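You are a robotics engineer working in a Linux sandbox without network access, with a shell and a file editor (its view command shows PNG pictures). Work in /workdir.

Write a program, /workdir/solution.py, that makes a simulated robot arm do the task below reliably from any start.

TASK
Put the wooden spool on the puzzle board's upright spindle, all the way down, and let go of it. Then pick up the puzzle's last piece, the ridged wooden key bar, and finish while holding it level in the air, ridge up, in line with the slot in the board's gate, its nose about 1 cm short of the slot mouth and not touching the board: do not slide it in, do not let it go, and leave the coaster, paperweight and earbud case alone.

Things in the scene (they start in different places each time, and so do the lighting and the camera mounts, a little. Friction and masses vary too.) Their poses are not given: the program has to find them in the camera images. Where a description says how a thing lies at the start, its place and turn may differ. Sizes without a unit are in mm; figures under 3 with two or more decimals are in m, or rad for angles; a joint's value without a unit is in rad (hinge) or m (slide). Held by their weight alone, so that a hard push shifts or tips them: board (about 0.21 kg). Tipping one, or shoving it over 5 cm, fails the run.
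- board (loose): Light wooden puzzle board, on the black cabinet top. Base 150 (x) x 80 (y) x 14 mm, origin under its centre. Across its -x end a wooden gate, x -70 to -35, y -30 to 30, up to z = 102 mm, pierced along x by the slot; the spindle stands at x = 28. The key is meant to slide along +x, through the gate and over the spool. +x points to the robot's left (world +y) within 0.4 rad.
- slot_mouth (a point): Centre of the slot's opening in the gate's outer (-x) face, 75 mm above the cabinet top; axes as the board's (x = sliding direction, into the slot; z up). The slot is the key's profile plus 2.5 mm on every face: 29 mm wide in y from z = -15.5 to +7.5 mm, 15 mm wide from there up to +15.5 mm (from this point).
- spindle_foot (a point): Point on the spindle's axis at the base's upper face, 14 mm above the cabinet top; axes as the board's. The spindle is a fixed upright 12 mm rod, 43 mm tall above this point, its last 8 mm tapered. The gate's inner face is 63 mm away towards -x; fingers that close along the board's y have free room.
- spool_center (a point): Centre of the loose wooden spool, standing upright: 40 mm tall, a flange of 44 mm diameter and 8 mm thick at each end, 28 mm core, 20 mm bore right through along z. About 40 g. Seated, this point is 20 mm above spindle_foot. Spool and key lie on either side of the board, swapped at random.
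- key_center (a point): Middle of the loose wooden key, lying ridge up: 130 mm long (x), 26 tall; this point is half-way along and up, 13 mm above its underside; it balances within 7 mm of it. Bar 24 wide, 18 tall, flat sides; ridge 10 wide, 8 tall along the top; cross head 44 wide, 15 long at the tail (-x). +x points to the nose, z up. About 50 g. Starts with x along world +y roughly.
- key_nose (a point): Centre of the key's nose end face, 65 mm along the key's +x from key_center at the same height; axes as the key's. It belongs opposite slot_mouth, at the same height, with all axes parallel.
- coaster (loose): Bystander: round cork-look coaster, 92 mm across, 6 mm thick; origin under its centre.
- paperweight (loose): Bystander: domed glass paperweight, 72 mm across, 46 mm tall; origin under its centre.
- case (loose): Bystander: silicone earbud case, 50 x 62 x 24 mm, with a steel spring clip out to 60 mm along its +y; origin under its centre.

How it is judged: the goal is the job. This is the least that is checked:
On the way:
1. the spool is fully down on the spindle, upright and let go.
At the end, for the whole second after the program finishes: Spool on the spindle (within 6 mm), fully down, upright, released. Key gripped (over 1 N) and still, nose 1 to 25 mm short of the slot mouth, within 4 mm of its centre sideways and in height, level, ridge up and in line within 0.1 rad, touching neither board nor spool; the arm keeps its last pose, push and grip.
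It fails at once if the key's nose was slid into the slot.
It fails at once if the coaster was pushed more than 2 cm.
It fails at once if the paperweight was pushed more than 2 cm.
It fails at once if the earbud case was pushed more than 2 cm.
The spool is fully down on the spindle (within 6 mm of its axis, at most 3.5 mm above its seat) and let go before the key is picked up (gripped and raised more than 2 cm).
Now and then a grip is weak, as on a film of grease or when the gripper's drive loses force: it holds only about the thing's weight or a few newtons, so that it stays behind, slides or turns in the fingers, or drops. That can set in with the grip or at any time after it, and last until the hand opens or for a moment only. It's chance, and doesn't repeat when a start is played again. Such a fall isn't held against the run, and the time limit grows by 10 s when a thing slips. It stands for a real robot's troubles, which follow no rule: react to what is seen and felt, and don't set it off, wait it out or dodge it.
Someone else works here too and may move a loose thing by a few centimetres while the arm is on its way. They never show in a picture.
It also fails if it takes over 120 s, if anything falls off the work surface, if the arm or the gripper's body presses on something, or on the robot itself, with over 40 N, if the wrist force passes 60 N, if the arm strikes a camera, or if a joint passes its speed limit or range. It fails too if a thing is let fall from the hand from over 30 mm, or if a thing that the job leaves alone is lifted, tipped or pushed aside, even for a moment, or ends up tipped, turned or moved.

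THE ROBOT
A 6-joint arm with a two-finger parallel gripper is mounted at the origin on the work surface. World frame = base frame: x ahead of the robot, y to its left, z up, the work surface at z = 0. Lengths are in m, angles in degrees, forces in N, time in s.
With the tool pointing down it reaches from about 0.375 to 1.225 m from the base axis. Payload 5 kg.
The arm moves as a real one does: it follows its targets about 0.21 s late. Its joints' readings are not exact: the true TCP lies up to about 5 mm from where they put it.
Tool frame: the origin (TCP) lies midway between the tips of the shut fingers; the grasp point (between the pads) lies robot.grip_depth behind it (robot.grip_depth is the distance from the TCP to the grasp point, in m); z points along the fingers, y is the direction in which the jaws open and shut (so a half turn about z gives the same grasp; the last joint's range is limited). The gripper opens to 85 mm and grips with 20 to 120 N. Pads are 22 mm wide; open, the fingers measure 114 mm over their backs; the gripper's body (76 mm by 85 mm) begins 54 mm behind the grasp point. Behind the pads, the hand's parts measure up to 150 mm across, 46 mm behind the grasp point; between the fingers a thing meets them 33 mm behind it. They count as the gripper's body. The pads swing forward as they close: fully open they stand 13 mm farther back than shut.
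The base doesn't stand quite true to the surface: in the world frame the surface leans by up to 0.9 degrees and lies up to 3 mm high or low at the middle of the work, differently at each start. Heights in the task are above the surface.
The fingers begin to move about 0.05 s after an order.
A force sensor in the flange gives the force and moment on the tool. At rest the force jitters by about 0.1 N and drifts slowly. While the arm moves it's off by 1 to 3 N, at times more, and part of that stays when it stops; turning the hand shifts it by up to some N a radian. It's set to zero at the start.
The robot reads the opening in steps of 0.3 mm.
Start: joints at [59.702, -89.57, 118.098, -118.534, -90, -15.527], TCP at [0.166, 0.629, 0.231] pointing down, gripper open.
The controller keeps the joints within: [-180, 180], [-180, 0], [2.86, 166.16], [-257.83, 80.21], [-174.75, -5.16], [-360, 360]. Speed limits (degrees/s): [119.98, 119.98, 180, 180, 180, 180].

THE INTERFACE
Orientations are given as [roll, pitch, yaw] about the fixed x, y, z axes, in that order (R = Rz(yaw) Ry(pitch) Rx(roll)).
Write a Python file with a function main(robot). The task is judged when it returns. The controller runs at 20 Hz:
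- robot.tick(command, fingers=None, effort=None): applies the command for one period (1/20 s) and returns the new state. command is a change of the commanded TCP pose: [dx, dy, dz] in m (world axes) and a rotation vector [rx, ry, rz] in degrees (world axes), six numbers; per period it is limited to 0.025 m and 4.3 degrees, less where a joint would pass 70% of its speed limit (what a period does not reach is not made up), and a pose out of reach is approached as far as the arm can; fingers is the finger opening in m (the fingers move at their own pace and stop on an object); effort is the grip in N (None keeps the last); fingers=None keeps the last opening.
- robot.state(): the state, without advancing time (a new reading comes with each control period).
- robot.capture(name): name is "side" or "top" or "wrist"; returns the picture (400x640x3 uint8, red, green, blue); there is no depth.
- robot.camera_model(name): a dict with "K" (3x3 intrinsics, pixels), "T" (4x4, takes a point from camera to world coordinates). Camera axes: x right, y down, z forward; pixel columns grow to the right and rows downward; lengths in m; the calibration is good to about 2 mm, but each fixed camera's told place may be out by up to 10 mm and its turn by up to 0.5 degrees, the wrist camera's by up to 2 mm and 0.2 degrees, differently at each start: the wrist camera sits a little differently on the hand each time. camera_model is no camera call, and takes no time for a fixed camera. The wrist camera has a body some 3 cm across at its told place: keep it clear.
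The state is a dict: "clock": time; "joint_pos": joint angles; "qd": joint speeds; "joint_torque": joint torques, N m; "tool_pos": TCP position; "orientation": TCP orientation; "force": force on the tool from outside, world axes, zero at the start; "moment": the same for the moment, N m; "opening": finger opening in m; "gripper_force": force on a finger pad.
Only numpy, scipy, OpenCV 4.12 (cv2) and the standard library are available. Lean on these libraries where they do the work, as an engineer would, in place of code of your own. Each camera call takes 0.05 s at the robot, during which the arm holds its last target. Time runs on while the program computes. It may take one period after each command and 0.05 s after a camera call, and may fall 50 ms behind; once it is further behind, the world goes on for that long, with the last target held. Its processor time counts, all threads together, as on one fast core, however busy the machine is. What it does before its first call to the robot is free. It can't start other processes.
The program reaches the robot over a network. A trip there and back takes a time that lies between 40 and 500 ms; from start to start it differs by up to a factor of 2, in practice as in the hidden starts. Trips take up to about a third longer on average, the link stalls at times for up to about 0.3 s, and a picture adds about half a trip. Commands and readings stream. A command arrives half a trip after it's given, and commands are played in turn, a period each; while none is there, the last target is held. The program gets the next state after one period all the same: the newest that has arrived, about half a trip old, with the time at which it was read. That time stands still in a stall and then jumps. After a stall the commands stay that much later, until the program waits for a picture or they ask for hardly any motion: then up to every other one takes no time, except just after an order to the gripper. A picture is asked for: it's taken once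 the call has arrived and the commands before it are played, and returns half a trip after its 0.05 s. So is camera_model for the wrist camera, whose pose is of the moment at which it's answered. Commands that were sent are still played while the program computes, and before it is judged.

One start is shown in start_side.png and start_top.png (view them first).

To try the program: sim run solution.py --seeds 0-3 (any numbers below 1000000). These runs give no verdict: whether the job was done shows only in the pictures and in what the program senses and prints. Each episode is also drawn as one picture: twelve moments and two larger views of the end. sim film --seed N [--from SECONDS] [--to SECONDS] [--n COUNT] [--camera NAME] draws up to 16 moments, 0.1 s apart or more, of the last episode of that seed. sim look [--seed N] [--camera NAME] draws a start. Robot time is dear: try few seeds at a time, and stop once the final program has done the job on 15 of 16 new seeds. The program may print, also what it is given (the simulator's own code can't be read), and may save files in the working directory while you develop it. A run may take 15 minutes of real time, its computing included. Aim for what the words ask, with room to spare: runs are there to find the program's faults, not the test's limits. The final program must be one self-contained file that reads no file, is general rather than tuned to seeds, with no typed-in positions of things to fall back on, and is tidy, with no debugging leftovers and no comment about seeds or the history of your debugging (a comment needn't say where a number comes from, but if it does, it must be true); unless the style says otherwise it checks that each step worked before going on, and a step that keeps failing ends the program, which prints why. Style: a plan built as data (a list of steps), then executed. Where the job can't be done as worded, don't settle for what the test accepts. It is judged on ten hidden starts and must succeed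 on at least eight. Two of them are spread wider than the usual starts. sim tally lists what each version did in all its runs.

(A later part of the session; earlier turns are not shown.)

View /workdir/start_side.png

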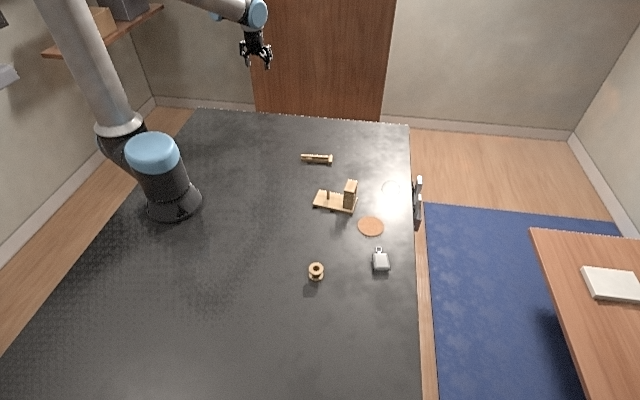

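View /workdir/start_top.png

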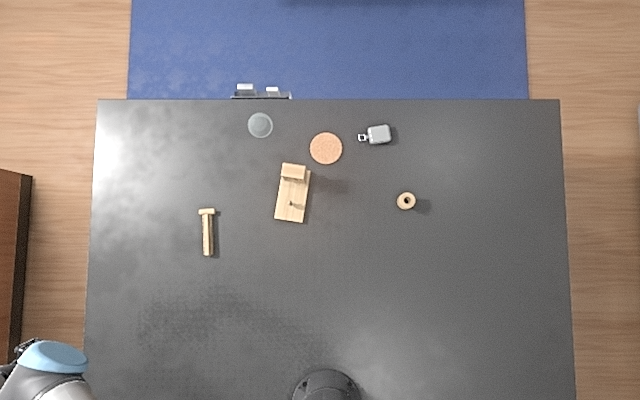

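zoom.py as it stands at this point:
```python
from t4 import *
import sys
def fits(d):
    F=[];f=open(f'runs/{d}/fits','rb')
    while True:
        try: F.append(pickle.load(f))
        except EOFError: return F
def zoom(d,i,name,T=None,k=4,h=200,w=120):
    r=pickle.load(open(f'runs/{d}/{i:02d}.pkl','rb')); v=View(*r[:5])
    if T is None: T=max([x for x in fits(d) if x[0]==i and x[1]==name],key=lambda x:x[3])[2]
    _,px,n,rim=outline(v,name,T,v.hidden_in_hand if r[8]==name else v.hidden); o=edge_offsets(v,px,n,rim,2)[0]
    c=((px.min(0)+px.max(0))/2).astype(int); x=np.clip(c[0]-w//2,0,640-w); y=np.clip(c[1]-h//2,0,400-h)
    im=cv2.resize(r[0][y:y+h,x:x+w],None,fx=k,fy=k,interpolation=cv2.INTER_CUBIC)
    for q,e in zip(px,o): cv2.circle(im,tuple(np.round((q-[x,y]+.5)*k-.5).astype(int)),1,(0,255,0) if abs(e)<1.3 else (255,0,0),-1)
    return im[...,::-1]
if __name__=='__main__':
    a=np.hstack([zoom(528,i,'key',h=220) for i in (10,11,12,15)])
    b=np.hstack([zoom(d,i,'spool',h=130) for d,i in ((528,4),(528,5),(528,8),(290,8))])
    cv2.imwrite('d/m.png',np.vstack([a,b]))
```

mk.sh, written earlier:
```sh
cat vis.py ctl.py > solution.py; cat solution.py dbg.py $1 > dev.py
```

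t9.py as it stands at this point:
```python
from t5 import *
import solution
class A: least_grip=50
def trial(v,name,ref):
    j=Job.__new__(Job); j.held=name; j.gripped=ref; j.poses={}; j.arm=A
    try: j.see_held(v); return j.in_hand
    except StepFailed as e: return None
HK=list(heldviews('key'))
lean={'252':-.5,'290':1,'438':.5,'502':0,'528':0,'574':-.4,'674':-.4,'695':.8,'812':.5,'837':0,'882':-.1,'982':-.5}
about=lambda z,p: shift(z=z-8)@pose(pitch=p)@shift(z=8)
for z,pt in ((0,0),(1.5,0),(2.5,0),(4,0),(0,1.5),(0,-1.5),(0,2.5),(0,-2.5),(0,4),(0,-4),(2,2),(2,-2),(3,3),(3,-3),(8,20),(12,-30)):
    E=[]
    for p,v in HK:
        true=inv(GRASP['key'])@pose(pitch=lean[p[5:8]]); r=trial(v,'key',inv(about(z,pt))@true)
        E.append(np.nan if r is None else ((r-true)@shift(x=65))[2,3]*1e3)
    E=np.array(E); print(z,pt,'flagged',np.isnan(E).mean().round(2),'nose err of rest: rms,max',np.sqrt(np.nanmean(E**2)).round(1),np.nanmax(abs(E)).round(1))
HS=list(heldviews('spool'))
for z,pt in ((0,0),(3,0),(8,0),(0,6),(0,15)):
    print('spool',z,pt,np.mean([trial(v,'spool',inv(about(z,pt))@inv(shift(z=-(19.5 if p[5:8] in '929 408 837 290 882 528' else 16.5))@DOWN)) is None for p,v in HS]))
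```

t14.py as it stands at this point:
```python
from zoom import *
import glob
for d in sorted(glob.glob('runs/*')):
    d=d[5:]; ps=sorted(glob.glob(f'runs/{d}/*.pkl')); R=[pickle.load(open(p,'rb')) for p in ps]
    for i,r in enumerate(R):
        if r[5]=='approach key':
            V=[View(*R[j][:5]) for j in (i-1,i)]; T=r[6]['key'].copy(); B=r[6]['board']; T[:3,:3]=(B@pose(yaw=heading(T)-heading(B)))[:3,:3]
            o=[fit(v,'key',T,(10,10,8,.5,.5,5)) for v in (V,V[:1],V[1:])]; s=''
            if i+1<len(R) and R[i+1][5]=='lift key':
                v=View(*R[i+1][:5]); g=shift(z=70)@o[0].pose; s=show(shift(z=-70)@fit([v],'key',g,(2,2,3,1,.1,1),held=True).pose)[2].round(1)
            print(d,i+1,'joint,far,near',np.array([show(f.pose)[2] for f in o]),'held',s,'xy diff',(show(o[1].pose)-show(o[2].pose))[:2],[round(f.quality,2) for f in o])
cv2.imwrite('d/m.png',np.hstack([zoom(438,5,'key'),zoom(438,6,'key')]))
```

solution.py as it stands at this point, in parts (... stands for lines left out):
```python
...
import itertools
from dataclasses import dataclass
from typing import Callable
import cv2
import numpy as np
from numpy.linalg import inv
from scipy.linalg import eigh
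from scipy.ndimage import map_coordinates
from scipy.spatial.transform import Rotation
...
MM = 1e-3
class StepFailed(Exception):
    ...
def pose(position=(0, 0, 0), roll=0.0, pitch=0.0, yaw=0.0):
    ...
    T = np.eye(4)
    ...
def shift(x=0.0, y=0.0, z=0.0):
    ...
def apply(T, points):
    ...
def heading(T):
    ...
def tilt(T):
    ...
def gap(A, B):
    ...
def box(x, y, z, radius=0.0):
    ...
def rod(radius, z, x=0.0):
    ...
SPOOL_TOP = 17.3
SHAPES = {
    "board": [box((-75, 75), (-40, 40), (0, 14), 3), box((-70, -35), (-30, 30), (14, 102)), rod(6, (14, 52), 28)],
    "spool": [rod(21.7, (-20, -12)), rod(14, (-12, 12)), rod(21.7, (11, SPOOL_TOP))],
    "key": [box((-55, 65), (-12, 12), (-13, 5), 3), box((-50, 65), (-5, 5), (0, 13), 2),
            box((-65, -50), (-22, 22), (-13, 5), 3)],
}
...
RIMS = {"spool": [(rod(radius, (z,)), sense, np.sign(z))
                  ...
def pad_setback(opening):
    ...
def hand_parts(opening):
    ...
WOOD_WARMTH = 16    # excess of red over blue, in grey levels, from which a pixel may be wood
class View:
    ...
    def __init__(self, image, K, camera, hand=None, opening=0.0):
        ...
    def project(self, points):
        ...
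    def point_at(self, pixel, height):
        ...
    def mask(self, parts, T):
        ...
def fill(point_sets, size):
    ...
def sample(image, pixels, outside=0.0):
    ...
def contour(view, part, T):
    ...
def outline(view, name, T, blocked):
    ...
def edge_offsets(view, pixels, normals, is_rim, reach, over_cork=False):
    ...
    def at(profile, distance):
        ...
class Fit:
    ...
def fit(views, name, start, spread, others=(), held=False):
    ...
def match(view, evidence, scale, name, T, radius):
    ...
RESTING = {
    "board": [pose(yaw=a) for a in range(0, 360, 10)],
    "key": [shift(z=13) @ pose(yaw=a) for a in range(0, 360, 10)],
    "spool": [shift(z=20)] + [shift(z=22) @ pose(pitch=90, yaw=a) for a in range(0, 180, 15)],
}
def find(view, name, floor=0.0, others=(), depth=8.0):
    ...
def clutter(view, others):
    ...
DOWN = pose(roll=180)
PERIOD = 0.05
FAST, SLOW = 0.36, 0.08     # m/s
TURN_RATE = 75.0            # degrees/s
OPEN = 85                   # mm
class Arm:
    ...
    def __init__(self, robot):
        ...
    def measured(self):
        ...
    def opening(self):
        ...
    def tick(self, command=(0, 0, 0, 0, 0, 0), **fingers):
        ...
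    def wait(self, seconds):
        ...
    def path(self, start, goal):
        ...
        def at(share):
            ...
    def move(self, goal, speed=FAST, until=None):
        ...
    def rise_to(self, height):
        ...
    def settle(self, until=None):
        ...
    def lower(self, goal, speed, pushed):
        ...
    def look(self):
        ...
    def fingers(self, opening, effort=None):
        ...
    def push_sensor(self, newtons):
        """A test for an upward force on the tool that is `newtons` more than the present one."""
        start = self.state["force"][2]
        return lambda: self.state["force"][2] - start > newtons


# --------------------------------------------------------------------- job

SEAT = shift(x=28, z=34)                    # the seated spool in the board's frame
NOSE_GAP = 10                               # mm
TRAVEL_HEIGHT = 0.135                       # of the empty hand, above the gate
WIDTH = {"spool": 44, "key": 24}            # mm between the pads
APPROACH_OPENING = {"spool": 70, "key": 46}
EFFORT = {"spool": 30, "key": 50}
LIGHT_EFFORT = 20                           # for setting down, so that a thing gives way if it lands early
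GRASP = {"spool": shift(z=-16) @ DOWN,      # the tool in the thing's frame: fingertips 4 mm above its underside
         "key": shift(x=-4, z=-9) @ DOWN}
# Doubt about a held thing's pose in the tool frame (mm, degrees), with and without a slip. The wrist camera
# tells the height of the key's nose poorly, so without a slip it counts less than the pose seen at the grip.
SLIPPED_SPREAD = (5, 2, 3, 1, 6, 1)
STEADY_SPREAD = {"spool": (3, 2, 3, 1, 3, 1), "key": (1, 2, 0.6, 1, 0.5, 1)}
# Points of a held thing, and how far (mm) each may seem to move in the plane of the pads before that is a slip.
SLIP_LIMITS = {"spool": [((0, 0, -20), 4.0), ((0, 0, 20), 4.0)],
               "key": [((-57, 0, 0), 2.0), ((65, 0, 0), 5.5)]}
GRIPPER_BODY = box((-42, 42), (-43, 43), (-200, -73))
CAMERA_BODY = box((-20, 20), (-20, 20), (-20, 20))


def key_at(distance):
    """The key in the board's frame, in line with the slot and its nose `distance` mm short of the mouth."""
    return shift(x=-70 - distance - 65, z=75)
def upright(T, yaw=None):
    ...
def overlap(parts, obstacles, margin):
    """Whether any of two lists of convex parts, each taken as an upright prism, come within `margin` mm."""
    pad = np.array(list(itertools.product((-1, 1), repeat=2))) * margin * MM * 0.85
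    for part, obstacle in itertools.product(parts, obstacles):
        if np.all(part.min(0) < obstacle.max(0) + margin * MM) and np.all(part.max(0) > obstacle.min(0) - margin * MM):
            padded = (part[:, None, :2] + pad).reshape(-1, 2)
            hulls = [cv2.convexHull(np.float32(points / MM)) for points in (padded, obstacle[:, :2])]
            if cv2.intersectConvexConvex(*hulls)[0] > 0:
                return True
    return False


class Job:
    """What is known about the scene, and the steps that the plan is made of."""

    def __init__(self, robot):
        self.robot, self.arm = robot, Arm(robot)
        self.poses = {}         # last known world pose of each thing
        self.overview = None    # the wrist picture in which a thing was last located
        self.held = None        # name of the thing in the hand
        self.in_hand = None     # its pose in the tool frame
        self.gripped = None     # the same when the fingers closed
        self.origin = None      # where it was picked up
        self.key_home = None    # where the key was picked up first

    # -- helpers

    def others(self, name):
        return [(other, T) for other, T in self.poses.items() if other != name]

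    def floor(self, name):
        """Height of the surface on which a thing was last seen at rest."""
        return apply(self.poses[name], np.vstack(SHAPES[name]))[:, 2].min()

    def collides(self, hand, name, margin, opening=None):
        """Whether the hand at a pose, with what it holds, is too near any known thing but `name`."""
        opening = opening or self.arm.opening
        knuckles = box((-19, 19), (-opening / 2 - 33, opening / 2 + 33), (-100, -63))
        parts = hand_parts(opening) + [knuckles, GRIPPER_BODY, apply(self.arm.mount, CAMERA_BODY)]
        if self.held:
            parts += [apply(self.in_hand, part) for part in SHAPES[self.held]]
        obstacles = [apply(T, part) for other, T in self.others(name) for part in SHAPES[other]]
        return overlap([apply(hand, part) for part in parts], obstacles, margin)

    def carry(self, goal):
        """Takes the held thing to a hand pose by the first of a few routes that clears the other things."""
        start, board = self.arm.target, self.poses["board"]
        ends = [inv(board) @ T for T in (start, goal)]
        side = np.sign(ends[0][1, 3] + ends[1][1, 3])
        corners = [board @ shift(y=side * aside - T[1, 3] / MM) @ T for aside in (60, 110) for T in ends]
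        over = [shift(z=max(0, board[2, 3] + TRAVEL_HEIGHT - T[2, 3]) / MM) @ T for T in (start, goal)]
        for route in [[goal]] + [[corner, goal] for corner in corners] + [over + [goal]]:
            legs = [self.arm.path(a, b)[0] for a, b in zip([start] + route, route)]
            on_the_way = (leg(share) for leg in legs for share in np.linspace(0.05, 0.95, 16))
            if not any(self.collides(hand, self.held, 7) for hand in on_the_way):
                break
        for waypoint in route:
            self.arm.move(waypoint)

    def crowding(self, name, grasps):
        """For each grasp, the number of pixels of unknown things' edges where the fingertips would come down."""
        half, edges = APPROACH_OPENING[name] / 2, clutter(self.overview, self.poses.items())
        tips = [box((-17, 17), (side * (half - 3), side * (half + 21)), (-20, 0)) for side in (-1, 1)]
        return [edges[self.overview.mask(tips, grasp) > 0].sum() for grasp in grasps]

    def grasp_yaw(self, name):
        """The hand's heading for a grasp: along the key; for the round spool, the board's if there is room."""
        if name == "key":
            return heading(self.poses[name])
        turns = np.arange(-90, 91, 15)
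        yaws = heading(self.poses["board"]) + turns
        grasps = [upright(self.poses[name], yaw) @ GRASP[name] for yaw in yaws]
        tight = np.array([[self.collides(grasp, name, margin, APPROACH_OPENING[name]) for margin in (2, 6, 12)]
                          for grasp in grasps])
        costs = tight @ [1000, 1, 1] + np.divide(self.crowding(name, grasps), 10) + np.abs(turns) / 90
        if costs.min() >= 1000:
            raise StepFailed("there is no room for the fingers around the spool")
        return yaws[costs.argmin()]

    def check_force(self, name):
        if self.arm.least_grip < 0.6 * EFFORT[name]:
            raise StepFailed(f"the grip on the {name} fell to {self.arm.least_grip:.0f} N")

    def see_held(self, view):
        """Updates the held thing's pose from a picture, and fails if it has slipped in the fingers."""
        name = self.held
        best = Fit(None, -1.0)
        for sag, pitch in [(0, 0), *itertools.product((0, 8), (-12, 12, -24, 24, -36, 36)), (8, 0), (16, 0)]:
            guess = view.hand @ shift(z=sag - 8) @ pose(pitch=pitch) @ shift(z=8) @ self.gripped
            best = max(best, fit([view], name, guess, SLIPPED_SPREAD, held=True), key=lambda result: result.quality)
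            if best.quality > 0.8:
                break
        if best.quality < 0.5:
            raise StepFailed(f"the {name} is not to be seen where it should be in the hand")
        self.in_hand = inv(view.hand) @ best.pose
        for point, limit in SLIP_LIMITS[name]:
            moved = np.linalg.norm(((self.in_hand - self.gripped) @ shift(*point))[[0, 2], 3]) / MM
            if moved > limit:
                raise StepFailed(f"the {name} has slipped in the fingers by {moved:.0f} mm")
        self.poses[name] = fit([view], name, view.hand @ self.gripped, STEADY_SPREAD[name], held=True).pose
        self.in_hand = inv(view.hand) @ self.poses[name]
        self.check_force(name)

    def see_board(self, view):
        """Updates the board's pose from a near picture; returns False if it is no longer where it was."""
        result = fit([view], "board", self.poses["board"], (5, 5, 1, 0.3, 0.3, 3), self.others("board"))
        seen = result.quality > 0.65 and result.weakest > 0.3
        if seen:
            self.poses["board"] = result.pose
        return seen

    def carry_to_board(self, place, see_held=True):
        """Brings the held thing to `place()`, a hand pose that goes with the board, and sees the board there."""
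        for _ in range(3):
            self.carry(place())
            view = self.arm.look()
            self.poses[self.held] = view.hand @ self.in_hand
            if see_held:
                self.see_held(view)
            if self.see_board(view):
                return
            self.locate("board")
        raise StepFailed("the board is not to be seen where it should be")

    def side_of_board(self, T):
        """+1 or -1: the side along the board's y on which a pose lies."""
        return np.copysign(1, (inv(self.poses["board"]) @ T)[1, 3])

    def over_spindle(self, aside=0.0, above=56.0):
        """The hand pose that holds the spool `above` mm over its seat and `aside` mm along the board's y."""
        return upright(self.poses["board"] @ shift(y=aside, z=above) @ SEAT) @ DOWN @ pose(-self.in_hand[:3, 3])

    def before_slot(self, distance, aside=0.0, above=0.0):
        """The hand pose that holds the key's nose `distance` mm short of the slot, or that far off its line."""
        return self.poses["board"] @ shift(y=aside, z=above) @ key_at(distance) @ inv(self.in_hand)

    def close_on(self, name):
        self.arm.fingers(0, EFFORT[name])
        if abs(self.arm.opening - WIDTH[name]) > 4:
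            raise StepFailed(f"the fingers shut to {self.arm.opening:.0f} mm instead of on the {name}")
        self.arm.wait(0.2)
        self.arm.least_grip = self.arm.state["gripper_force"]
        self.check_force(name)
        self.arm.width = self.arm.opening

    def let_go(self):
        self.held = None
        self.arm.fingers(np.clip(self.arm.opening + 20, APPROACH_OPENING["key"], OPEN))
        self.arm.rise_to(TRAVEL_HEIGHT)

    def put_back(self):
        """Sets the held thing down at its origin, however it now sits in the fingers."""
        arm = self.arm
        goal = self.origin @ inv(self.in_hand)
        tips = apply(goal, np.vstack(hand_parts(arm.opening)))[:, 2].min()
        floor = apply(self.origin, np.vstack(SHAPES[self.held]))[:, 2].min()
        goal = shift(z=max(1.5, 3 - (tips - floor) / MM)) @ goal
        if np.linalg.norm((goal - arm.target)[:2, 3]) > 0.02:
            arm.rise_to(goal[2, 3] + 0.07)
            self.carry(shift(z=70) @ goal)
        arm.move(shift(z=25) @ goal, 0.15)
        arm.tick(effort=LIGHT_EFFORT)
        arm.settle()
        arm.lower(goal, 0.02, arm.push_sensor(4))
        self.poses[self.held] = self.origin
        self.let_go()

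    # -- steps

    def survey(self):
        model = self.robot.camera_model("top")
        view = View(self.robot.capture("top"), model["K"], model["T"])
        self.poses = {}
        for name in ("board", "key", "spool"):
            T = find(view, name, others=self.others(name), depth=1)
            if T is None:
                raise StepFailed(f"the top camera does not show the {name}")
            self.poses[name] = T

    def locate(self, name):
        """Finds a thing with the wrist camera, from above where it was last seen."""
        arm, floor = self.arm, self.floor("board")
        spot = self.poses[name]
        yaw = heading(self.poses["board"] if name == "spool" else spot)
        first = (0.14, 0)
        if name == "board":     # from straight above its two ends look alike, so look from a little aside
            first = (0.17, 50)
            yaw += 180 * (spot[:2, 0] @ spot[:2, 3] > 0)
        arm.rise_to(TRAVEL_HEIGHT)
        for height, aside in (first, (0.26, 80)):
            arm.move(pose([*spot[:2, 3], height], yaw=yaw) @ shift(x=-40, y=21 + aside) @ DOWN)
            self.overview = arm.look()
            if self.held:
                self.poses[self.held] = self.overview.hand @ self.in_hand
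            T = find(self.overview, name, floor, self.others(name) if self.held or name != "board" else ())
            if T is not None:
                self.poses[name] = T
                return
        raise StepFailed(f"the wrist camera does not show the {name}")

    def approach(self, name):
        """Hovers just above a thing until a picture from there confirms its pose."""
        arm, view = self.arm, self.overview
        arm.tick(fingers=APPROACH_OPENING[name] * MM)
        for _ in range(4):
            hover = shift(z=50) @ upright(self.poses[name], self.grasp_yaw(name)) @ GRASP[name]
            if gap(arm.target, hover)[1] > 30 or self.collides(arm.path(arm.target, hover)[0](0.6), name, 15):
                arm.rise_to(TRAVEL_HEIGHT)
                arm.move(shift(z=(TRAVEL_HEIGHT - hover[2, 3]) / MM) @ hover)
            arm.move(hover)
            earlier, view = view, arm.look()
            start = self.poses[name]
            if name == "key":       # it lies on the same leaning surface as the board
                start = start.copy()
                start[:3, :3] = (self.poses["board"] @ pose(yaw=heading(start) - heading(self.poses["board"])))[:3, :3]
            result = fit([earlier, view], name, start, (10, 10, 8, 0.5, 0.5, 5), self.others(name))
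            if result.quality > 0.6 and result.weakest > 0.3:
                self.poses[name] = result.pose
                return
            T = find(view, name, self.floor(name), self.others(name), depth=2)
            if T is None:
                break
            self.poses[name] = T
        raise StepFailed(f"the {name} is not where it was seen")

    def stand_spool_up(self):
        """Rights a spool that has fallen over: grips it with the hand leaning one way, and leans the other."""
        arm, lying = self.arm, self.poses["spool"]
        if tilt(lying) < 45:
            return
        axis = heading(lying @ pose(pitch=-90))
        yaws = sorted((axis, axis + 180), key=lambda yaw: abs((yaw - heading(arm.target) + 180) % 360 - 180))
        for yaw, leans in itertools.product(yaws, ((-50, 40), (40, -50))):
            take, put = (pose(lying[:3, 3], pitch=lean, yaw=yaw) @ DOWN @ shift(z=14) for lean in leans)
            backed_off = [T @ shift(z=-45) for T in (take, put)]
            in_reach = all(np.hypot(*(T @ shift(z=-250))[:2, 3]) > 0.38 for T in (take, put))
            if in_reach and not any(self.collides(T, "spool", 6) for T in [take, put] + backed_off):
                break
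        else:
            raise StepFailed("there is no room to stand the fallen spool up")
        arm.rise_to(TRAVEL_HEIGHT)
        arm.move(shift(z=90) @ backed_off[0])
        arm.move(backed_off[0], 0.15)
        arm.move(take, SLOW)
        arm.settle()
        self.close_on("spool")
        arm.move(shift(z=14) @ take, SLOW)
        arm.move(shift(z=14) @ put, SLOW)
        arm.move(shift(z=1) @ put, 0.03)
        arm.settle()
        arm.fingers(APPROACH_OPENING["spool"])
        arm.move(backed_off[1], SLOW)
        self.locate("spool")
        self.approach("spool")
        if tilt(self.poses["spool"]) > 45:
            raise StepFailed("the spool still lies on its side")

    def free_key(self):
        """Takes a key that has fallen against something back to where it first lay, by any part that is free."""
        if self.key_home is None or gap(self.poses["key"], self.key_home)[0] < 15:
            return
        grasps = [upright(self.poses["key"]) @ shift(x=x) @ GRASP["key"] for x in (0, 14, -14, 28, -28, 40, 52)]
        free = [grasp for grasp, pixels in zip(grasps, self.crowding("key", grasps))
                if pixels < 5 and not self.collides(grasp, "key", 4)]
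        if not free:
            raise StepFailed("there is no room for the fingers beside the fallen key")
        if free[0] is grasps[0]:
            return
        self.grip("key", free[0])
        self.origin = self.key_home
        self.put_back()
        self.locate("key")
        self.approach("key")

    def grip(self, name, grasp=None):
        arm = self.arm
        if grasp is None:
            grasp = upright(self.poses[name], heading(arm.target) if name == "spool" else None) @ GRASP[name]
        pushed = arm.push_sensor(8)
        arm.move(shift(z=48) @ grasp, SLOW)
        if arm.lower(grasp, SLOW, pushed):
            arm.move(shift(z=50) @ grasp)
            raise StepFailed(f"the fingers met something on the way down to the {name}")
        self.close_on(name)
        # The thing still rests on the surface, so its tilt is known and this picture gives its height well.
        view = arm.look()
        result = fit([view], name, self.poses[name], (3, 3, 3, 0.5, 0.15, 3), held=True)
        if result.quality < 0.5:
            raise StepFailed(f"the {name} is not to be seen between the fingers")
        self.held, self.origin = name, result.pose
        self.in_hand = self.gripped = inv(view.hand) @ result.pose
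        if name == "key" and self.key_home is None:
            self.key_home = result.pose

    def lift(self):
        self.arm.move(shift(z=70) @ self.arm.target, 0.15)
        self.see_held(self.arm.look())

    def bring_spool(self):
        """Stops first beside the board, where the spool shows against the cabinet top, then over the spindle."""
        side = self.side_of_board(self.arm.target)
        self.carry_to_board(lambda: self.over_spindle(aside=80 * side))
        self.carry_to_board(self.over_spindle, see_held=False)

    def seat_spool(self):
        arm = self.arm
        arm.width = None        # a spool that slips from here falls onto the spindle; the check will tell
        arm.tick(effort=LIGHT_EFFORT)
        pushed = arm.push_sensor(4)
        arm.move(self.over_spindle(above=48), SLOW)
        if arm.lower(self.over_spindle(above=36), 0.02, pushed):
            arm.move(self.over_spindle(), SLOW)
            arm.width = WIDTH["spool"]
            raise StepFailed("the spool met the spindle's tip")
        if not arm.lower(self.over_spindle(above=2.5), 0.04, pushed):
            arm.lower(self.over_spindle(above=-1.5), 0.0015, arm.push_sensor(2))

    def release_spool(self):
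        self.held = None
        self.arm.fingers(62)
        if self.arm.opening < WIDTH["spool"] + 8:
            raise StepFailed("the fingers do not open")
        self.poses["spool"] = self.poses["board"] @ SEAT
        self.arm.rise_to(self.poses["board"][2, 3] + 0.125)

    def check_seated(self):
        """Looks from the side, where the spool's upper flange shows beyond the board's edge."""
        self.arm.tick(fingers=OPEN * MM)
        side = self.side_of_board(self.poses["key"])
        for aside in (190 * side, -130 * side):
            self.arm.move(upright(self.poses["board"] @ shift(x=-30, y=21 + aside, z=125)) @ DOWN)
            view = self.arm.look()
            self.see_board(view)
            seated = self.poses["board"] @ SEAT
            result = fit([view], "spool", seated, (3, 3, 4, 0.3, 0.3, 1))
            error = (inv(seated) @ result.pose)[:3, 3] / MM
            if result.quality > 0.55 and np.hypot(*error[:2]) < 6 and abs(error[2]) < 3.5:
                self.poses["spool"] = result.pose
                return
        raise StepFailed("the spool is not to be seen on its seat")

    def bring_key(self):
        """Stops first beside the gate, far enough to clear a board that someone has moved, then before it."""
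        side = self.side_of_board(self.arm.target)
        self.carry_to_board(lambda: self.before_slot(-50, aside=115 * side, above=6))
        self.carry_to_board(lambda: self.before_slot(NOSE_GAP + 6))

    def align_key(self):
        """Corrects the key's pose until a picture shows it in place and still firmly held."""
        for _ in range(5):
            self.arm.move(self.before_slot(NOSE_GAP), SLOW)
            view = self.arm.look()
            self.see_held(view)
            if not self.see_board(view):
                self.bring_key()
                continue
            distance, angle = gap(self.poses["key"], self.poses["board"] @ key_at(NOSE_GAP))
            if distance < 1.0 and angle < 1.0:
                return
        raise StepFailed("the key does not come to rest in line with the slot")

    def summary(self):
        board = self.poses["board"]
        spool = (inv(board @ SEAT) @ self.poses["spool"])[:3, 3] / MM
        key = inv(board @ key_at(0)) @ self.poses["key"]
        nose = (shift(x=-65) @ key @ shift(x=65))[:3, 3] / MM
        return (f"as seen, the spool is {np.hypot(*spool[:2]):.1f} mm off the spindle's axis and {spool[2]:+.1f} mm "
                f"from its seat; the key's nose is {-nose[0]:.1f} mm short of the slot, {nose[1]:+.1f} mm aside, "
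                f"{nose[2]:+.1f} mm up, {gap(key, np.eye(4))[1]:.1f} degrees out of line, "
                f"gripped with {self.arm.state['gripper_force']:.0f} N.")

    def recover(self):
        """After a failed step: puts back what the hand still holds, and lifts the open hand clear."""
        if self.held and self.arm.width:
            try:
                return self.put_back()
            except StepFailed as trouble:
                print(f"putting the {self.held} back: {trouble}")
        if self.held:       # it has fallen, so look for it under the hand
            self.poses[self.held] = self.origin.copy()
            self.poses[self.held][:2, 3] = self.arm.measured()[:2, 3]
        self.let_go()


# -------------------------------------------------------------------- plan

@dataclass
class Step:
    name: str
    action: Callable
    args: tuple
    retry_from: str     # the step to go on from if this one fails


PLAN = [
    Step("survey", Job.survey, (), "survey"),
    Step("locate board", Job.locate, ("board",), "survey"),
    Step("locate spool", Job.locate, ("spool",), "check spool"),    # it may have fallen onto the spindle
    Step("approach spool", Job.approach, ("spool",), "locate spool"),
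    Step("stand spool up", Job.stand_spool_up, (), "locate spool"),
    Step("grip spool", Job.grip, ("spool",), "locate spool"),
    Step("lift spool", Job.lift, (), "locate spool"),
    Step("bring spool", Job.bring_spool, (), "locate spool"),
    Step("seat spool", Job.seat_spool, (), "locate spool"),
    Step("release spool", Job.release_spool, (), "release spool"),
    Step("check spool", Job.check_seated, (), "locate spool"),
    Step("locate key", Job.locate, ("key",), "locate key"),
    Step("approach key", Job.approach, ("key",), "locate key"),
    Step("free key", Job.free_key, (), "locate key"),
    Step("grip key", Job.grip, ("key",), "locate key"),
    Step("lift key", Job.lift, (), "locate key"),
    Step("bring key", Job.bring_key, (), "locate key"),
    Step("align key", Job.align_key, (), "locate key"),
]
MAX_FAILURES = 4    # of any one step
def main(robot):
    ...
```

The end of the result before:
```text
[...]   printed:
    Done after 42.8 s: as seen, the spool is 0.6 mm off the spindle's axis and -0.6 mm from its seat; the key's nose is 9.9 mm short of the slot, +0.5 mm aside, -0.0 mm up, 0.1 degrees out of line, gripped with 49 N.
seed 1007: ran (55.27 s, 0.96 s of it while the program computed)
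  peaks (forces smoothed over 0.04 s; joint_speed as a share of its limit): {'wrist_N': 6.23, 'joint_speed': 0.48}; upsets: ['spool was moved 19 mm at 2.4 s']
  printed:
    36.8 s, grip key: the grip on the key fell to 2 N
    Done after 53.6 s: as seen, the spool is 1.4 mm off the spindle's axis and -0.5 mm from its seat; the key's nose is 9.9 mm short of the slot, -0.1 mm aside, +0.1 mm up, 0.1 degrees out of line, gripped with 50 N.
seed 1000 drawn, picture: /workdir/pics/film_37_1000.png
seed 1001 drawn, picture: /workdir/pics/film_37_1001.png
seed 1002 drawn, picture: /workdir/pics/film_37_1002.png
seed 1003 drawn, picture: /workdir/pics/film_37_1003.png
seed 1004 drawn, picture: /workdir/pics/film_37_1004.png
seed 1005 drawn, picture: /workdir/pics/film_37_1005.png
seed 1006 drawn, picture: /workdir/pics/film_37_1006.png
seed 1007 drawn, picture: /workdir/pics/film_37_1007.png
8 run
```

```bash
cd /workdir; sim run dev.py --seeds 1003,1005 | grep -E "DIR|key|seed" | cut -c1-230
```

```text
seed 1003: ran (51.53 s, 1.18 s of it while the program computed)
    DIR runs/312
     29.5 locate key: [454.8 354.7  18.7  -0.   -0.1 147.6] k10:0.99
     31.3 approach key: [455.1 354.9  17.6  -0.5   0.2 147.6] k11:0.99
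     31.3 free key: [455.1 354.9  17.6  -0.5   0.2 147.6] 
     34.1 grip key: [455.1 354.9  17.6  -0.5   0.2 147.6] 
    34.1 s, grip key: the grip on the key fell to 2 N
     37.0 locate key: [454.8 354.   18.8  -0.   -0.  147.7] k12:1.00
     38.7 approach key: [455.1 354.5  17.3  -0.6   0.4 147.7] k13:0.97
     38.7 free key: [455.1 354.5  17.3  -0.6   0.4 147.7] 
     42.6 grip key: hand [ 4.2  0.1  9.  -0.6  0.4  0.1] o=22.6 g=50 k14:0.98
     44.5 lift key: hand [ 4.2 -0.   9.  -0.7  0.2  0.2] o=22.6 g=49 k15:1.00 k15:0.98
     48.6 bring key: hand [ 4.2  0.   9.3 -0.8  0.4  0.2] o=22.6 g=49 rel [-151.8   -1.2   76.3    0.     0.4   -0.1] B[ 572.7   56.7    4.2    0.2    0.2 -172.1] k16:0.89 k16:0.89 b16:0.99 k17:0.86 k17:0.84 b17:1.00
     49.9 align key: hand [ 4.3 -0.   9.2 -0.8  0.4  0.2] o=22.6 g=49 rel [-144.9   -0.2   75.1    0.     0.     0.2] B[ 572.6   57.     4.1    0.2    0.1 -172.3] k18:0.89 k18:0.87 b18:1.00
    Done after 49.9 s: as seen, the spool is 3.0 mm off the spindle's axis and +0.6 mm from its seat; the key's nose is 9.9 mm short of the slot, +0.0 mm aside, +0.1 mm up, 0.2 degrees out of line, gripped with 49 N.
seed 1005: ran (43.69 s, 0.9 s of it while the program computed)
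    DIR runs/392
     28.9 locate key: [ 538.  -239.4   13.2   -0.    -0.1  144.3] k10:0.99
     30.6 approach key: [ 538.6 -239.2   11.9   -0.4    0.   144.2] k11:0.96
     30.6 free key: [ 538.6 -239.2   11.9   -0.4    0.   144.2] 
     34.6 grip key: hand [ 3.8  0.   9.2 -0.5 -0.  -0. ] o=22.6 g=49 k12:1.00
     36.5 lift key: hand [ 3.8 -0.2  8.8 -0.   0.1 -0.1] o=22.6 g=49 k13:1.00 k13:1.00
     40.8 bring key: hand [ 3.9 -0.2  8.9 -0.1 -0.  -0. ] o=22.6 g=49 rel [-150.3    0.3   74.8    0.     0.     0.3] B[ 493.2  149.     3.5   -0.5   -0.1 -173.6] k14:0.93 k14:0.93 b14:0.97 k15:0.93 k15:0.93 b15:1.00
     42.1 align key: hand [ 3.9 -0.1  9.  -0.3 -0.   0. ] o=22.6 g=49 rel [-144.8   -0.3   75.    -0.2   -0.     0. ] B[ 493.3  148.5    3.6   -0.5   -0.1 -173.6] k16:0.90 k16:0.94 b16:1.00
    Done after 42.1 s: as seen, the spool is 1.2 mm off the spindle's axis and -0.3 mm from its seat; the key's nose is 9.8 mm short of the slot, -0.3 mm aside, +0.1 mm up, 0.2 degrees out of line, gripped with 49 N.
seed 1003 drawn, picture: /workdir/pics/film_39_1003.png
seed 1005 drawn, picture: /workdir/pics/film_39_1005.png
```

```bash
cd /workdir; cat > t15.py <<'E'
from zoom import *
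import glob
rng=np.random.default_rng(0)
def sets():
  for d in sorted(glob.glob('runs/*')):
    ref=None
    for p in sorted(glob.glob(d+'/*.pkl')):
        r=pickle.load(open(p,'rb'))
        if r[8]=='key' and r[5].split()[0] in('lift','bring','align'):
            if r[5]=='lift key':
                v=View(*r[:5]); ref=inv(v.hand)@fit([v],'key',v.hand@r[7],(3,3,3,.5,.15,3),held=True).pose
            if ref is not None: yield p,r,ref
if __name__=='__main__':
  n=0
  for p,r,ref in sets():
    o=[]; n+=1
    for k in range(6):
        v=View(np.clip(r[0]+rng.normal(0,2,(400,640,1)),0,255).astype(np.uint8),*r[1:5]); f=fit([v],'key',v.hand@ref@shift(*rng.normal(0,.2,3)),SLIPPED_SPREAD,held=True); D=inv(v.hand)@f.pose-ref
        o.append(np.r_[(D@shift(x=-57))[[0,2],3]*1e3,(D@shift(x=65))[[0,2],3]*1e3,f.quality*100])
    o=np.array(o); t=np.hypot(o[:,0],o[:,1])
    if t.max()>1.2 or abs(o[:,3]).max()>3.5: print(p,r[5],o[t.argmax()],t)
  print(n)
  cv2.imwrite('d/m.png',np.hstack([zoom(d,i,'key',h=220) for d,i in((312,16),(312,17),(392,14),(392,15))]))
E
python3 t15.py
```

View /workdir/d/m.png

```text
runs/271/11.pkl lift key [-1.1  1.  -1.1 -0.6 96.7] [1.1 0.1 1.5 0.1 1.1 1. ]
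runs/528/12.pkl bring key [-1.9  2.5 -2.  -1.2 88.3] [0.9 3.2 1.3 3.  1.2 0.6]
runs/632/18.pkl lift key [ 0.6 -1.1  0.5  1.5 99.2] [1.1 1.3 1.3 1.  1.  1. ]
runs/632/27.pkl bring key [ 1.4 -1.5  1.3  1.7 97.6] [1.7 1.7 2.1 1.8 1.7 1.9]
runs/632/28.pkl align key [ 1.5 -1.8  1.4  1.7 98.4] [2.2 2.3 2.3 2.4 2.3 2.3]
runs/695/12.pkl bring key [ 0.3 -0.9  0.2  3.8 99.2] [0.9 0.8 0.9 0.9 1.  0.9]
runs/695/13.pkl align key [ 0.5 -1.4  0.4  4.1 99.2] [1.5 1.4 1.4 1.4 1.4 1.5]
runs/695/14.pkl align key [ 0.5 -1.3  0.4  4.3 98.4] [1.3 1.3 1.3 1.3 1.4 1.3]
runs/695/15.pkl align key [ 0.5 -1.3  0.4  4.4 99.2] [1.4 1.4 1.4 1.4 1.4 1.4]
runs/812/12.pkl bring key [ 1.  -0.8  1.  -0.1 96.8] [1.2 1.2 1.2 1.2 1.2 1.2]
runs/812/13.pkl align key [ 1.  -0.9  1.  -0.3 95.2] [1.3 1.3 1.3 1.3 1.3 1.3]
runs/812/14.pkl align key [ 1.  -0.9  1.  -0.3 95.2] [1.4 1.3 1.3 1.3 1.3 1.3]
99
```

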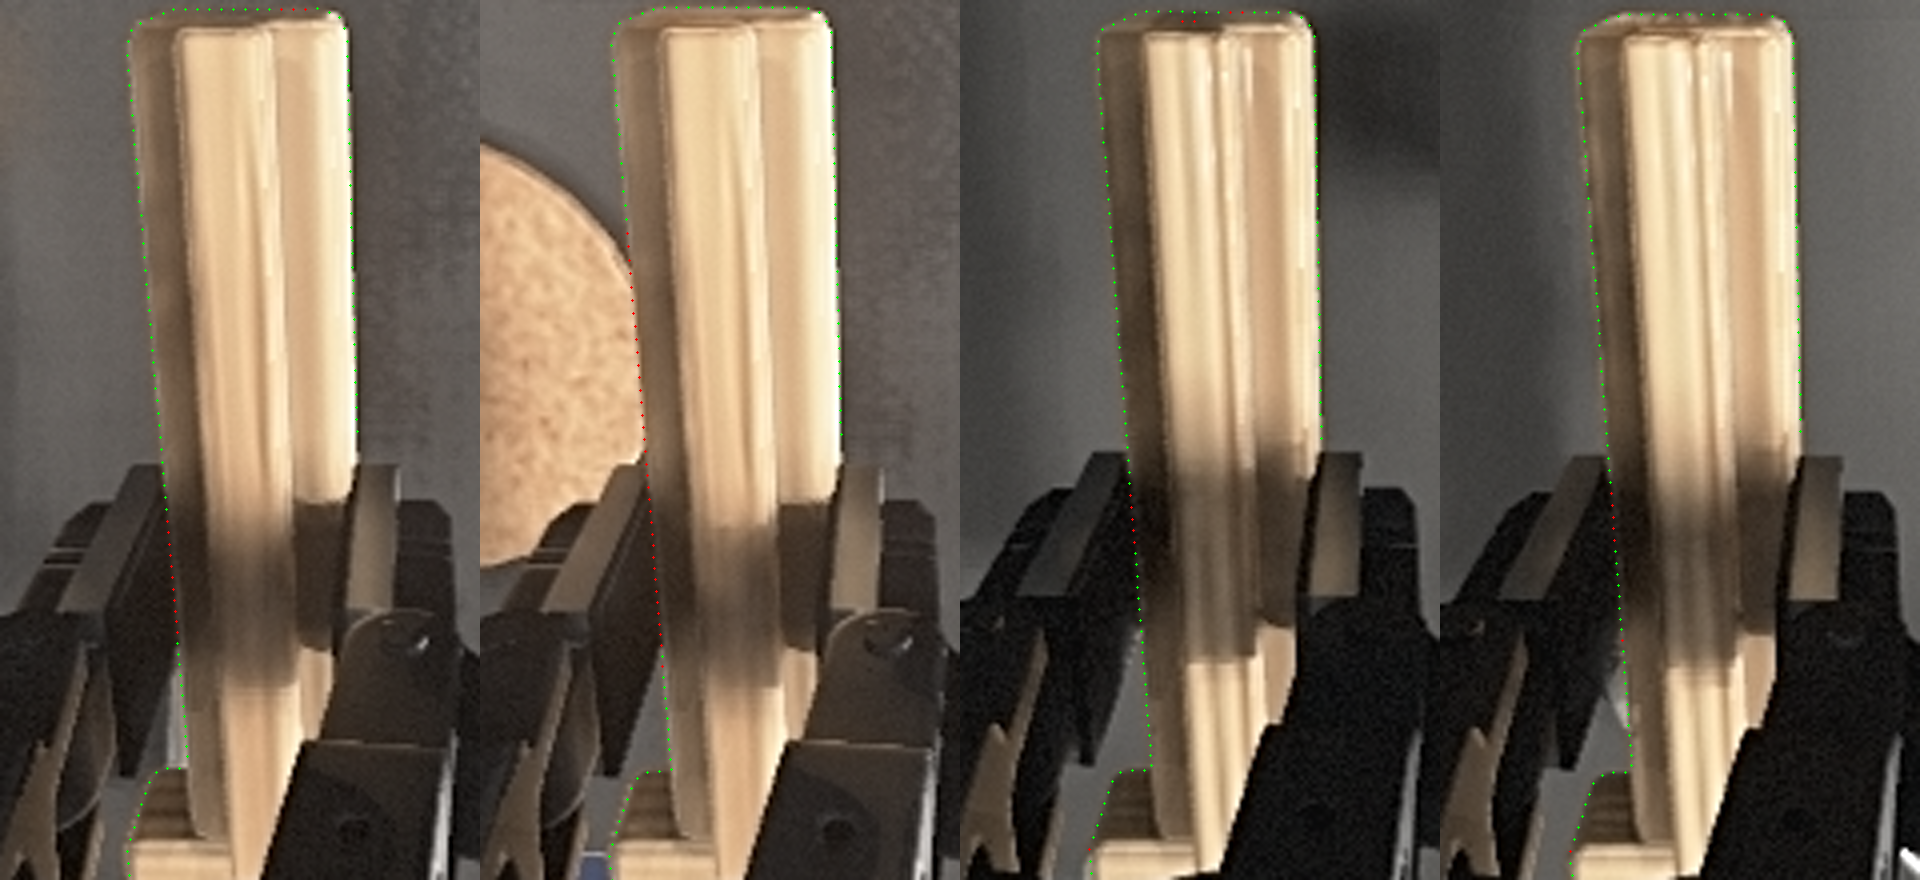

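```bash
cd /workdir; python3 - <<'E'
def rep(a,b):
    global s
    assert a in s,a
    s=s.replace(a,b)
s=open('ctl.py').read()
i=s.index("# Points of a held thing"); j=s.index("GRIPPER_BODY =")
s=s[:i]+'''# Points of a held thing, and how far (mm) each may seem to move in the plane of the pads, along and across
# the camera's line of sight, before that is a slip.
SLIP_LIMITS = {"spool": [((0, 0, -20), (5, 3)), ((0, 0, 20), (5, 3))],
               "key": [((-57, 0, 0), (5, 1.3)), ((65, 0, 0), (6, 3))]}
'''+s[j:]
rep("""        for point, limit in SLIP_LIMITS[name]:
            moved = np.linalg.norm(((self.in_hand - self.gripped) @ shift(*point))[[0, 2], 3]) / MM
            if moved > limit:
                raise StepFailed(f"the {name} has slipped in the fingers by {moved:.0f} mm")
""","""        for point, limits in SLIP_LIMITS[name]:
            moved = ((self.in_hand - self.gripped) @ shift(*point))[[0, 2], 3] / MM
            x, z = (self.gripped @ shift(*point) - self.arm.mount)[[0, 2], 3]
            if np.any(np.abs(np.array([[x, z], [-z, x]]) @ moved) / np.hypot(x, z) > limits):
                raise StepFailed(f"the {name} has slipped in the fingers by {np.hypot(*moved):.0f} mm")
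""")
open('ctl.py','w').write(s)
E
sh mk.sh; cat > t16.py <<'E'
from t15 import *
S=list(sets())
class A: least_grip=50; mount=inv(S[0][1][3])@S[0][1][2]
def trial(v,name,ref):
    j=Job.__new__(Job); j.held=name; j.gripped=ref; j.poses={}; j.arm=A
    try: j.see_held(v); return j.in_hand
    except StepFailed as e: return None
about=lambda z,p: shift(z=z-8)@pose(pitch=p)@shift(z=8)
noisy=lambda r: View(np.clip(r[0]+rng.normal(0,2,(400,640,1)),0,255).astype(np.uint8),*r[1:5])
V=[(noisy(r),ref) for p,r,ref in S]
for z,pt in ((0,0),(0,0),(0,0),(0,0),(1.5,0),(2.5,0),(0,1.5),(0,-1.5),(0,2.5),(0,-2.5),(2,-2),(3,-3)):
    if z==pt==0: V=[(noisy(r),ref@shift(*rng.normal(0,.15,3))) for p,r,ref in S]
    R=[(trial(v,'key',inv(about(z,pt))@ref),ref) for v,ref in V]; E=np.array([np.nan if r is None else ((r-t)@shift(x=65))[2,3]*1e3 for r,t in R])
    print(z,pt,'flagged',np.isnan(E).mean().round(2),'nose err of rest',np.sqrt(np.nanmean(E**2)).round(1),np.nanmax(abs(E)).round(1))
n=f=0
for d in (312,392,434,335,252,632,369,177,271,596):
  for p in sorted(glob.glob(f'runs/{d}/*.pkl')):
    r=pickle.load(open(p,'rb'))
    if r[5]=='lift spool' and r[8]:
        for q in (p,p[:-6]+'%02d.pkl'%(int(p[-6:-4])+1)):
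            r2=pickle.load(open(q,'rb'))
            if r2[8]=='spool':
                for k in range(3): n+=1; f+=trial(noisy(r2),'spool',r[7]) is None
print('spool false',f,n)
E
python3 t16.py
```

```text
0 0 flagged 0.0 nose err of rest 0.2 0.6
0 0 flagged 0.0 nose err of rest 0.2 0.5
0 0 flagged 0.0 nose err of rest 0.2 0.5
0 0 flagged 0.0 nose err of rest 0.2 0.4
1.5 0 flagged 0.25 nose err of rest 1.2 1.5
2.5 0 flagged 0.9 nose err of rest 1.9 2.1
0 1.5 flagged 0.15 nose err of rest 1.7 2.3
0 -1.5 flagged 0.13 nose err of rest 1.6 1.8
0 2.5 flagged 0.82 nose err of rest 2.9 3.3
0 -2.5 flagged 0.81 nose err of rest 2.6 2.7
2 -2 flagged 0.04 nose err of rest 3.8 4.0
3 -3 flagged 0.43 nose err of rest 5.8 5.9
spool false 0 69
```

```bash
cd /workdir; sim run solution.py --seeds 2000-2007 | grep -v -E "drawn|printed:"; sim run solution.py --seeds 2008-2015 | grep -v -E "drawn|printed:"; sim tally | tail -8
```

```text
seed 2000: ran (12.54 s, 1.61 s of it while the program computed)
  peaks (forces smoothed over 0.04 s; joint_speed as a share of its limit): {'wrist_N': 1.69, 'joint_speed': 0.53}; upsets: ['spool was moved 18 mm at 2.9 s']
    7.0 s, locate board: the wrist camera does not show the board
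    7.3 s, survey: the top camera does not show the board
    8.1 s, survey: the top camera does not show the board
    9.1 s, survey: the top camera does not show the board
    9.9 s, survey: the top camera does not show the board
    Giving up: 'survey' failed 4 times.
seed 2001: ran (44.03 s, 0.8 s of it while the program computed)
  peaks (forces smoothed over 0.04 s; joint_speed as a share of its limit): {'wrist_N': 12.05, 'joint_speed': 0.54}
    Done after 42.4 s: as seen, the spool is 2.6 mm off the spindle's axis and +0.4 mm from its seat; the key's nose is 9.8 mm short of the slot, +0.1 mm aside, +0.1 mm up, 0.1 degrees out of line, gripped with 50 N.
seed 2002: ran (41.0 s, 0.89 s of it while the program computed)
  peaks (forces smoothed over 0.04 s; joint_speed as a share of its limit): {'wrist_N': 12.68, 'joint_speed': 0.49}
    Done after 39.4 s: as seen, the spool is 2.9 mm off the spindle's axis and +0.2 mm from its seat; the key's nose is 9.7 mm short of the slot, +0.1 mm aside, +0.3 mm up, 0.4 degrees out of line, gripped with 50 N.
seed 2003: ran (48.08 s, 0.63 s of it while the program computed)
  peaks (forces smoothed over 0.04 s; joint_speed as a share of its limit): {'wrist_N': 13.29, 'joint_speed': 0.54}
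    Done after 46.3 s: as seen, the spool is 1.2 mm off the spindle's axis and -0.8 mm from its seat; the key's nose is 10.0 mm short of the slot, -0.3 mm aside, +0.0 mm up, 0.1 degrees out of line, gripped with 50 N.
seed 2004: ran (46.17 s, 0.82 s of it while the program computed)
  peaks (forces smoothed over 0.04 s; joint_speed as a share of its limit): {'wrist_N': 15.4, 'joint_speed': 0.55}; upsets: ['spool was moved 35 mm at 6.3 s']
    Done after 44.5 s: as seen, the spool is 2.9 mm off the spindle's axis and +0.5 mm from its seat; the key's nose is 10.0 mm short of the slot, +0.0 mm aside, +0.0 mm up, 0.4 degrees out of line, gripped with 50 N.
seed 2005: ran (57.53 s, 0.88 s of it while the program computed)
  peaks (forces smoothed over 0.04 s; joint_speed as a share of its limit): {'wrist_N': 19.26, 'joint_speed': 0.56}; upsets: ['spool was moved 27 mm at 3.2 s']
    36.9 s, lift key: the key has slipped in the fingers by 3 mm
    Done after 56.0 s: as seen, the spool is 0.4 mm off the spindle's axis and -0.5 mm from its seat; the key's nose is 10.0 mm short of the slot, -0.3 mm aside, -0.1 mm up, 0.1 degrees out of line, gripped with 50 N.
seed 2006: ran (59.42 s, 0.97 s of it while the program computed)
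  peaks (forces smoothed over 0.04 s; joint_speed as a share of its limit): {'wrist_N': 12.71, 'joint_speed': 0.48}; upsets: ['spool was moved 24 mm at 2.8 s']
    37.7 s, lift key: the grip on the key fell to 17 N
    Done after 57.7 s: as seen, the spool is 1.5 mm off the spindle's axis and -0.6 mm from its seat; the key's nose is 9.9 mm short of the slot, -0.3 mm aside, +0.0 mm up, 0.1 degrees out of line, gripped with 49 N.
seed 2007: ran (43.58 s, 0.88 s of it while the program computed)
  peaks (forces smoothed over 0.04 s; joint_speed as a share of its limit): {'wrist_N': 9.35, 'joint_speed': 0.53}; upsets: ['spool was moved 34 mm at 2.9 s']
    Done after 42.0 s: as seen, the spool is 1.3 mm off the spindle's axis and -0.3 mm from its seat; the key's nose is 9.9 mm short of the slot, -0.2 mm aside, -0.0 mm up, 0.1 degrees out of line, gripped with 49 N.
8 run
seed 2008: ran (44.3 s, 0.82 s of it while the program computed)
  peaks (forces smoothed over 0.04 s; joint_speed as a share of its limit): {'wrist_N': 7.54, 'joint_speed': 0.44}
    Done after 42.7 s: as seen, the spool is 3.0 mm off the spindle's axis and -0.4 mm from its seat; the key's nose is 9.9 mm short of the slot, +0.3 mm aside, +0.1 mm up, 0.3 degrees out of line, gripped with 49 N.
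seed 2009: ran (45.15 s, 0.86 s of it while the program computed)
  peaks (forces smoothed over 0.04 s; joint_speed as a share of its limit): {'wrist_N': 15.59, 'joint_speed': 0.52}; upsets: ['spool was moved 31 mm at 6.0 s']
    Done after 43.5 s: as seen, the spool is 3.6 mm off the spindle's axis and -0.6 mm from its seat; the key's nose is 9.8 mm short of the slot, +0.1 mm aside, +0.2 mm up, 0.3 degrees out of line, gripped with 49 N.
seed 2010: ran (86.59 s, 1.14 s of it while the program computed)
  peaks (forces smoothed over 0.04 s; joint_speed as a share of its limit): {'wrist_N': 20.5, 'joint_speed': 0.48}
    42.5 s, bring key: the key has slipped in the fingers by 4 mm
    61.8 s, bring key: the key has slipped in the fingers by 4 mm
    Done after 84.8 s: as seen, the spool is 2.0 mm off the spindle's axis and -0.5 mm from its seat; the key's nose is 9.9 mm short of the slot, -0.7 mm aside, -0.2 mm up, 0.2 degrees out of line, gripped with 50 N.
seed 2011: ran (49.21 s, 0.85 s of it while the program computed)
  peaks (forces smoothed over 0.04 s; joint_speed as a share of its limit): {'wrist_N': 15.55, 'joint_speed': 0.47}; upsets: ['spool was moved 30 mm at 6.7 s']
    Done after 47.5 s: as seen, the spool is 1.0 mm off the spindle's axis and +0.6 mm from its seat; the key's nose is 9.7 mm short of the slot, -0.1 mm aside, +0.1 mm up, 0.1 degrees out of line, gripped with 49 N.
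seed 2012: ran (40.71 s, 0.77 s of it while the program computed)
  peaks (forces smoothed over 0.04 s; joint_speed as a share of its limit): {'wrist_N': 14.14, 'joint_speed': 0.52}
    Done after 39.2 s: as seen, the spool is 0.7 mm off the spindle's axis and +0.6 mm from its seat; the key's nose is 9.8 mm short of the slot, +0.5 mm aside, +0.1 mm up, 0.2 degrees out of line, gripped with 49 N.
seed 2013: ran (51.65 s, 0.85 s of it while the program computed)
  peaks (forces smoothed over 0.04 s; joint_speed as a share of its limit): {'wrist_N': 10.52, 'joint_speed': 0.51}; upsets: ['spool was moved 24 mm at 6.1 s']
    33.9 s, grip key: the grip on the key fell to 3 N
    Done after 50.0 s: as seen, the spool is 4.1 mm off the spindle's axis and -0.4 mm from its seat; the key's nose is 10.0 mm short of the slot, +0.1 mm aside, +0.0 mm up, 0.2 degrees out of line, gripped with 50 N.
seed 2014: ran (43.53 s, 1.12 s of it while the program computed)
  peaks (forces smoothed over 0.04 s; joint_speed as a share of its limit): {'wrist_N': 11.38, 'joint_speed': 0.51}; upsets: ['spool was moved 28 mm at 2.6 s']
    Done after 42.0 s: as seen, the spool is 1.2 mm off the spindle's axis and -1.4 mm from its seat; the key's nose is 10.0 mm short of the slot, -0.4 mm aside, -0.2 mm up, 0.1 degrees out of line, gripped with 49 N.
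seed 2015: ran (92.05 s, 1.04 s of it while the program computed)
  peaks (forces smoothed over 0.04 s; joint_speed as a share of its limit): {'wrist_N': 15.24, 'joint_speed': 0.56}; upsets: ['spool was moved 31 mm at 3.1 s']
    40.3 s, lift key: the key has slipped in the fingers by 4 mm
    55.2 s, lift key: the key has slipped in the fingers by 4 mm
    70.2 s, lift key: the key has slipped in the fingers by 4 mm
    84.9 s, lift key: the key has slipped in the fingers by 4 mm
    Giving up: 'lift key' failed 4 times.
8 run
version 7, dev.py: 4 runs, on seeds 103,112,123,127; peak wrist force 18 N, highest fall 0 mm, largest shift of a thing to be left alone 0 mm
version 8, dev.py: 3 runs, on seeds 200-202; peak wrist force 66 N, highest fall 46 mm, largest shift of a thing to be left alone 2 mm
version 9, dev.py: 2 runs, on seeds 4,7; peak wrist force 61 N, highest fall 0 mm, largest shift of a thing to be left alone 0 mm
version 10, dev.py: 2 runs, on seeds 127,201; peak wrist force 15 N, highest fall 43 mm, largest shift of a thing to be left alone 1 mm
version 11, dev.py: 1 runs, on seeds 132; peak wrist force 14 N, highest fall 0 mm, largest shift of a thing to be left alone 0 mm
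version 12, solution.py: 8 runs, on seeds 1000-1007; peak wrist force 20 N, highest fall 1 mm, largest shift of a thing to be left alone 0 mm
version 13, dev.py: 2 runs, on seeds 1003,1005; peak wrist force 16 N, highest fall 0 mm, largest shift of a thing to be left alone 0 mm
version 14, solution.py as it stands: 16 runs, on seeds 2000-2015; peak wrist force 20 N, highest fall 1 mm, largest shift of a thing to be left alone 0 mm
```

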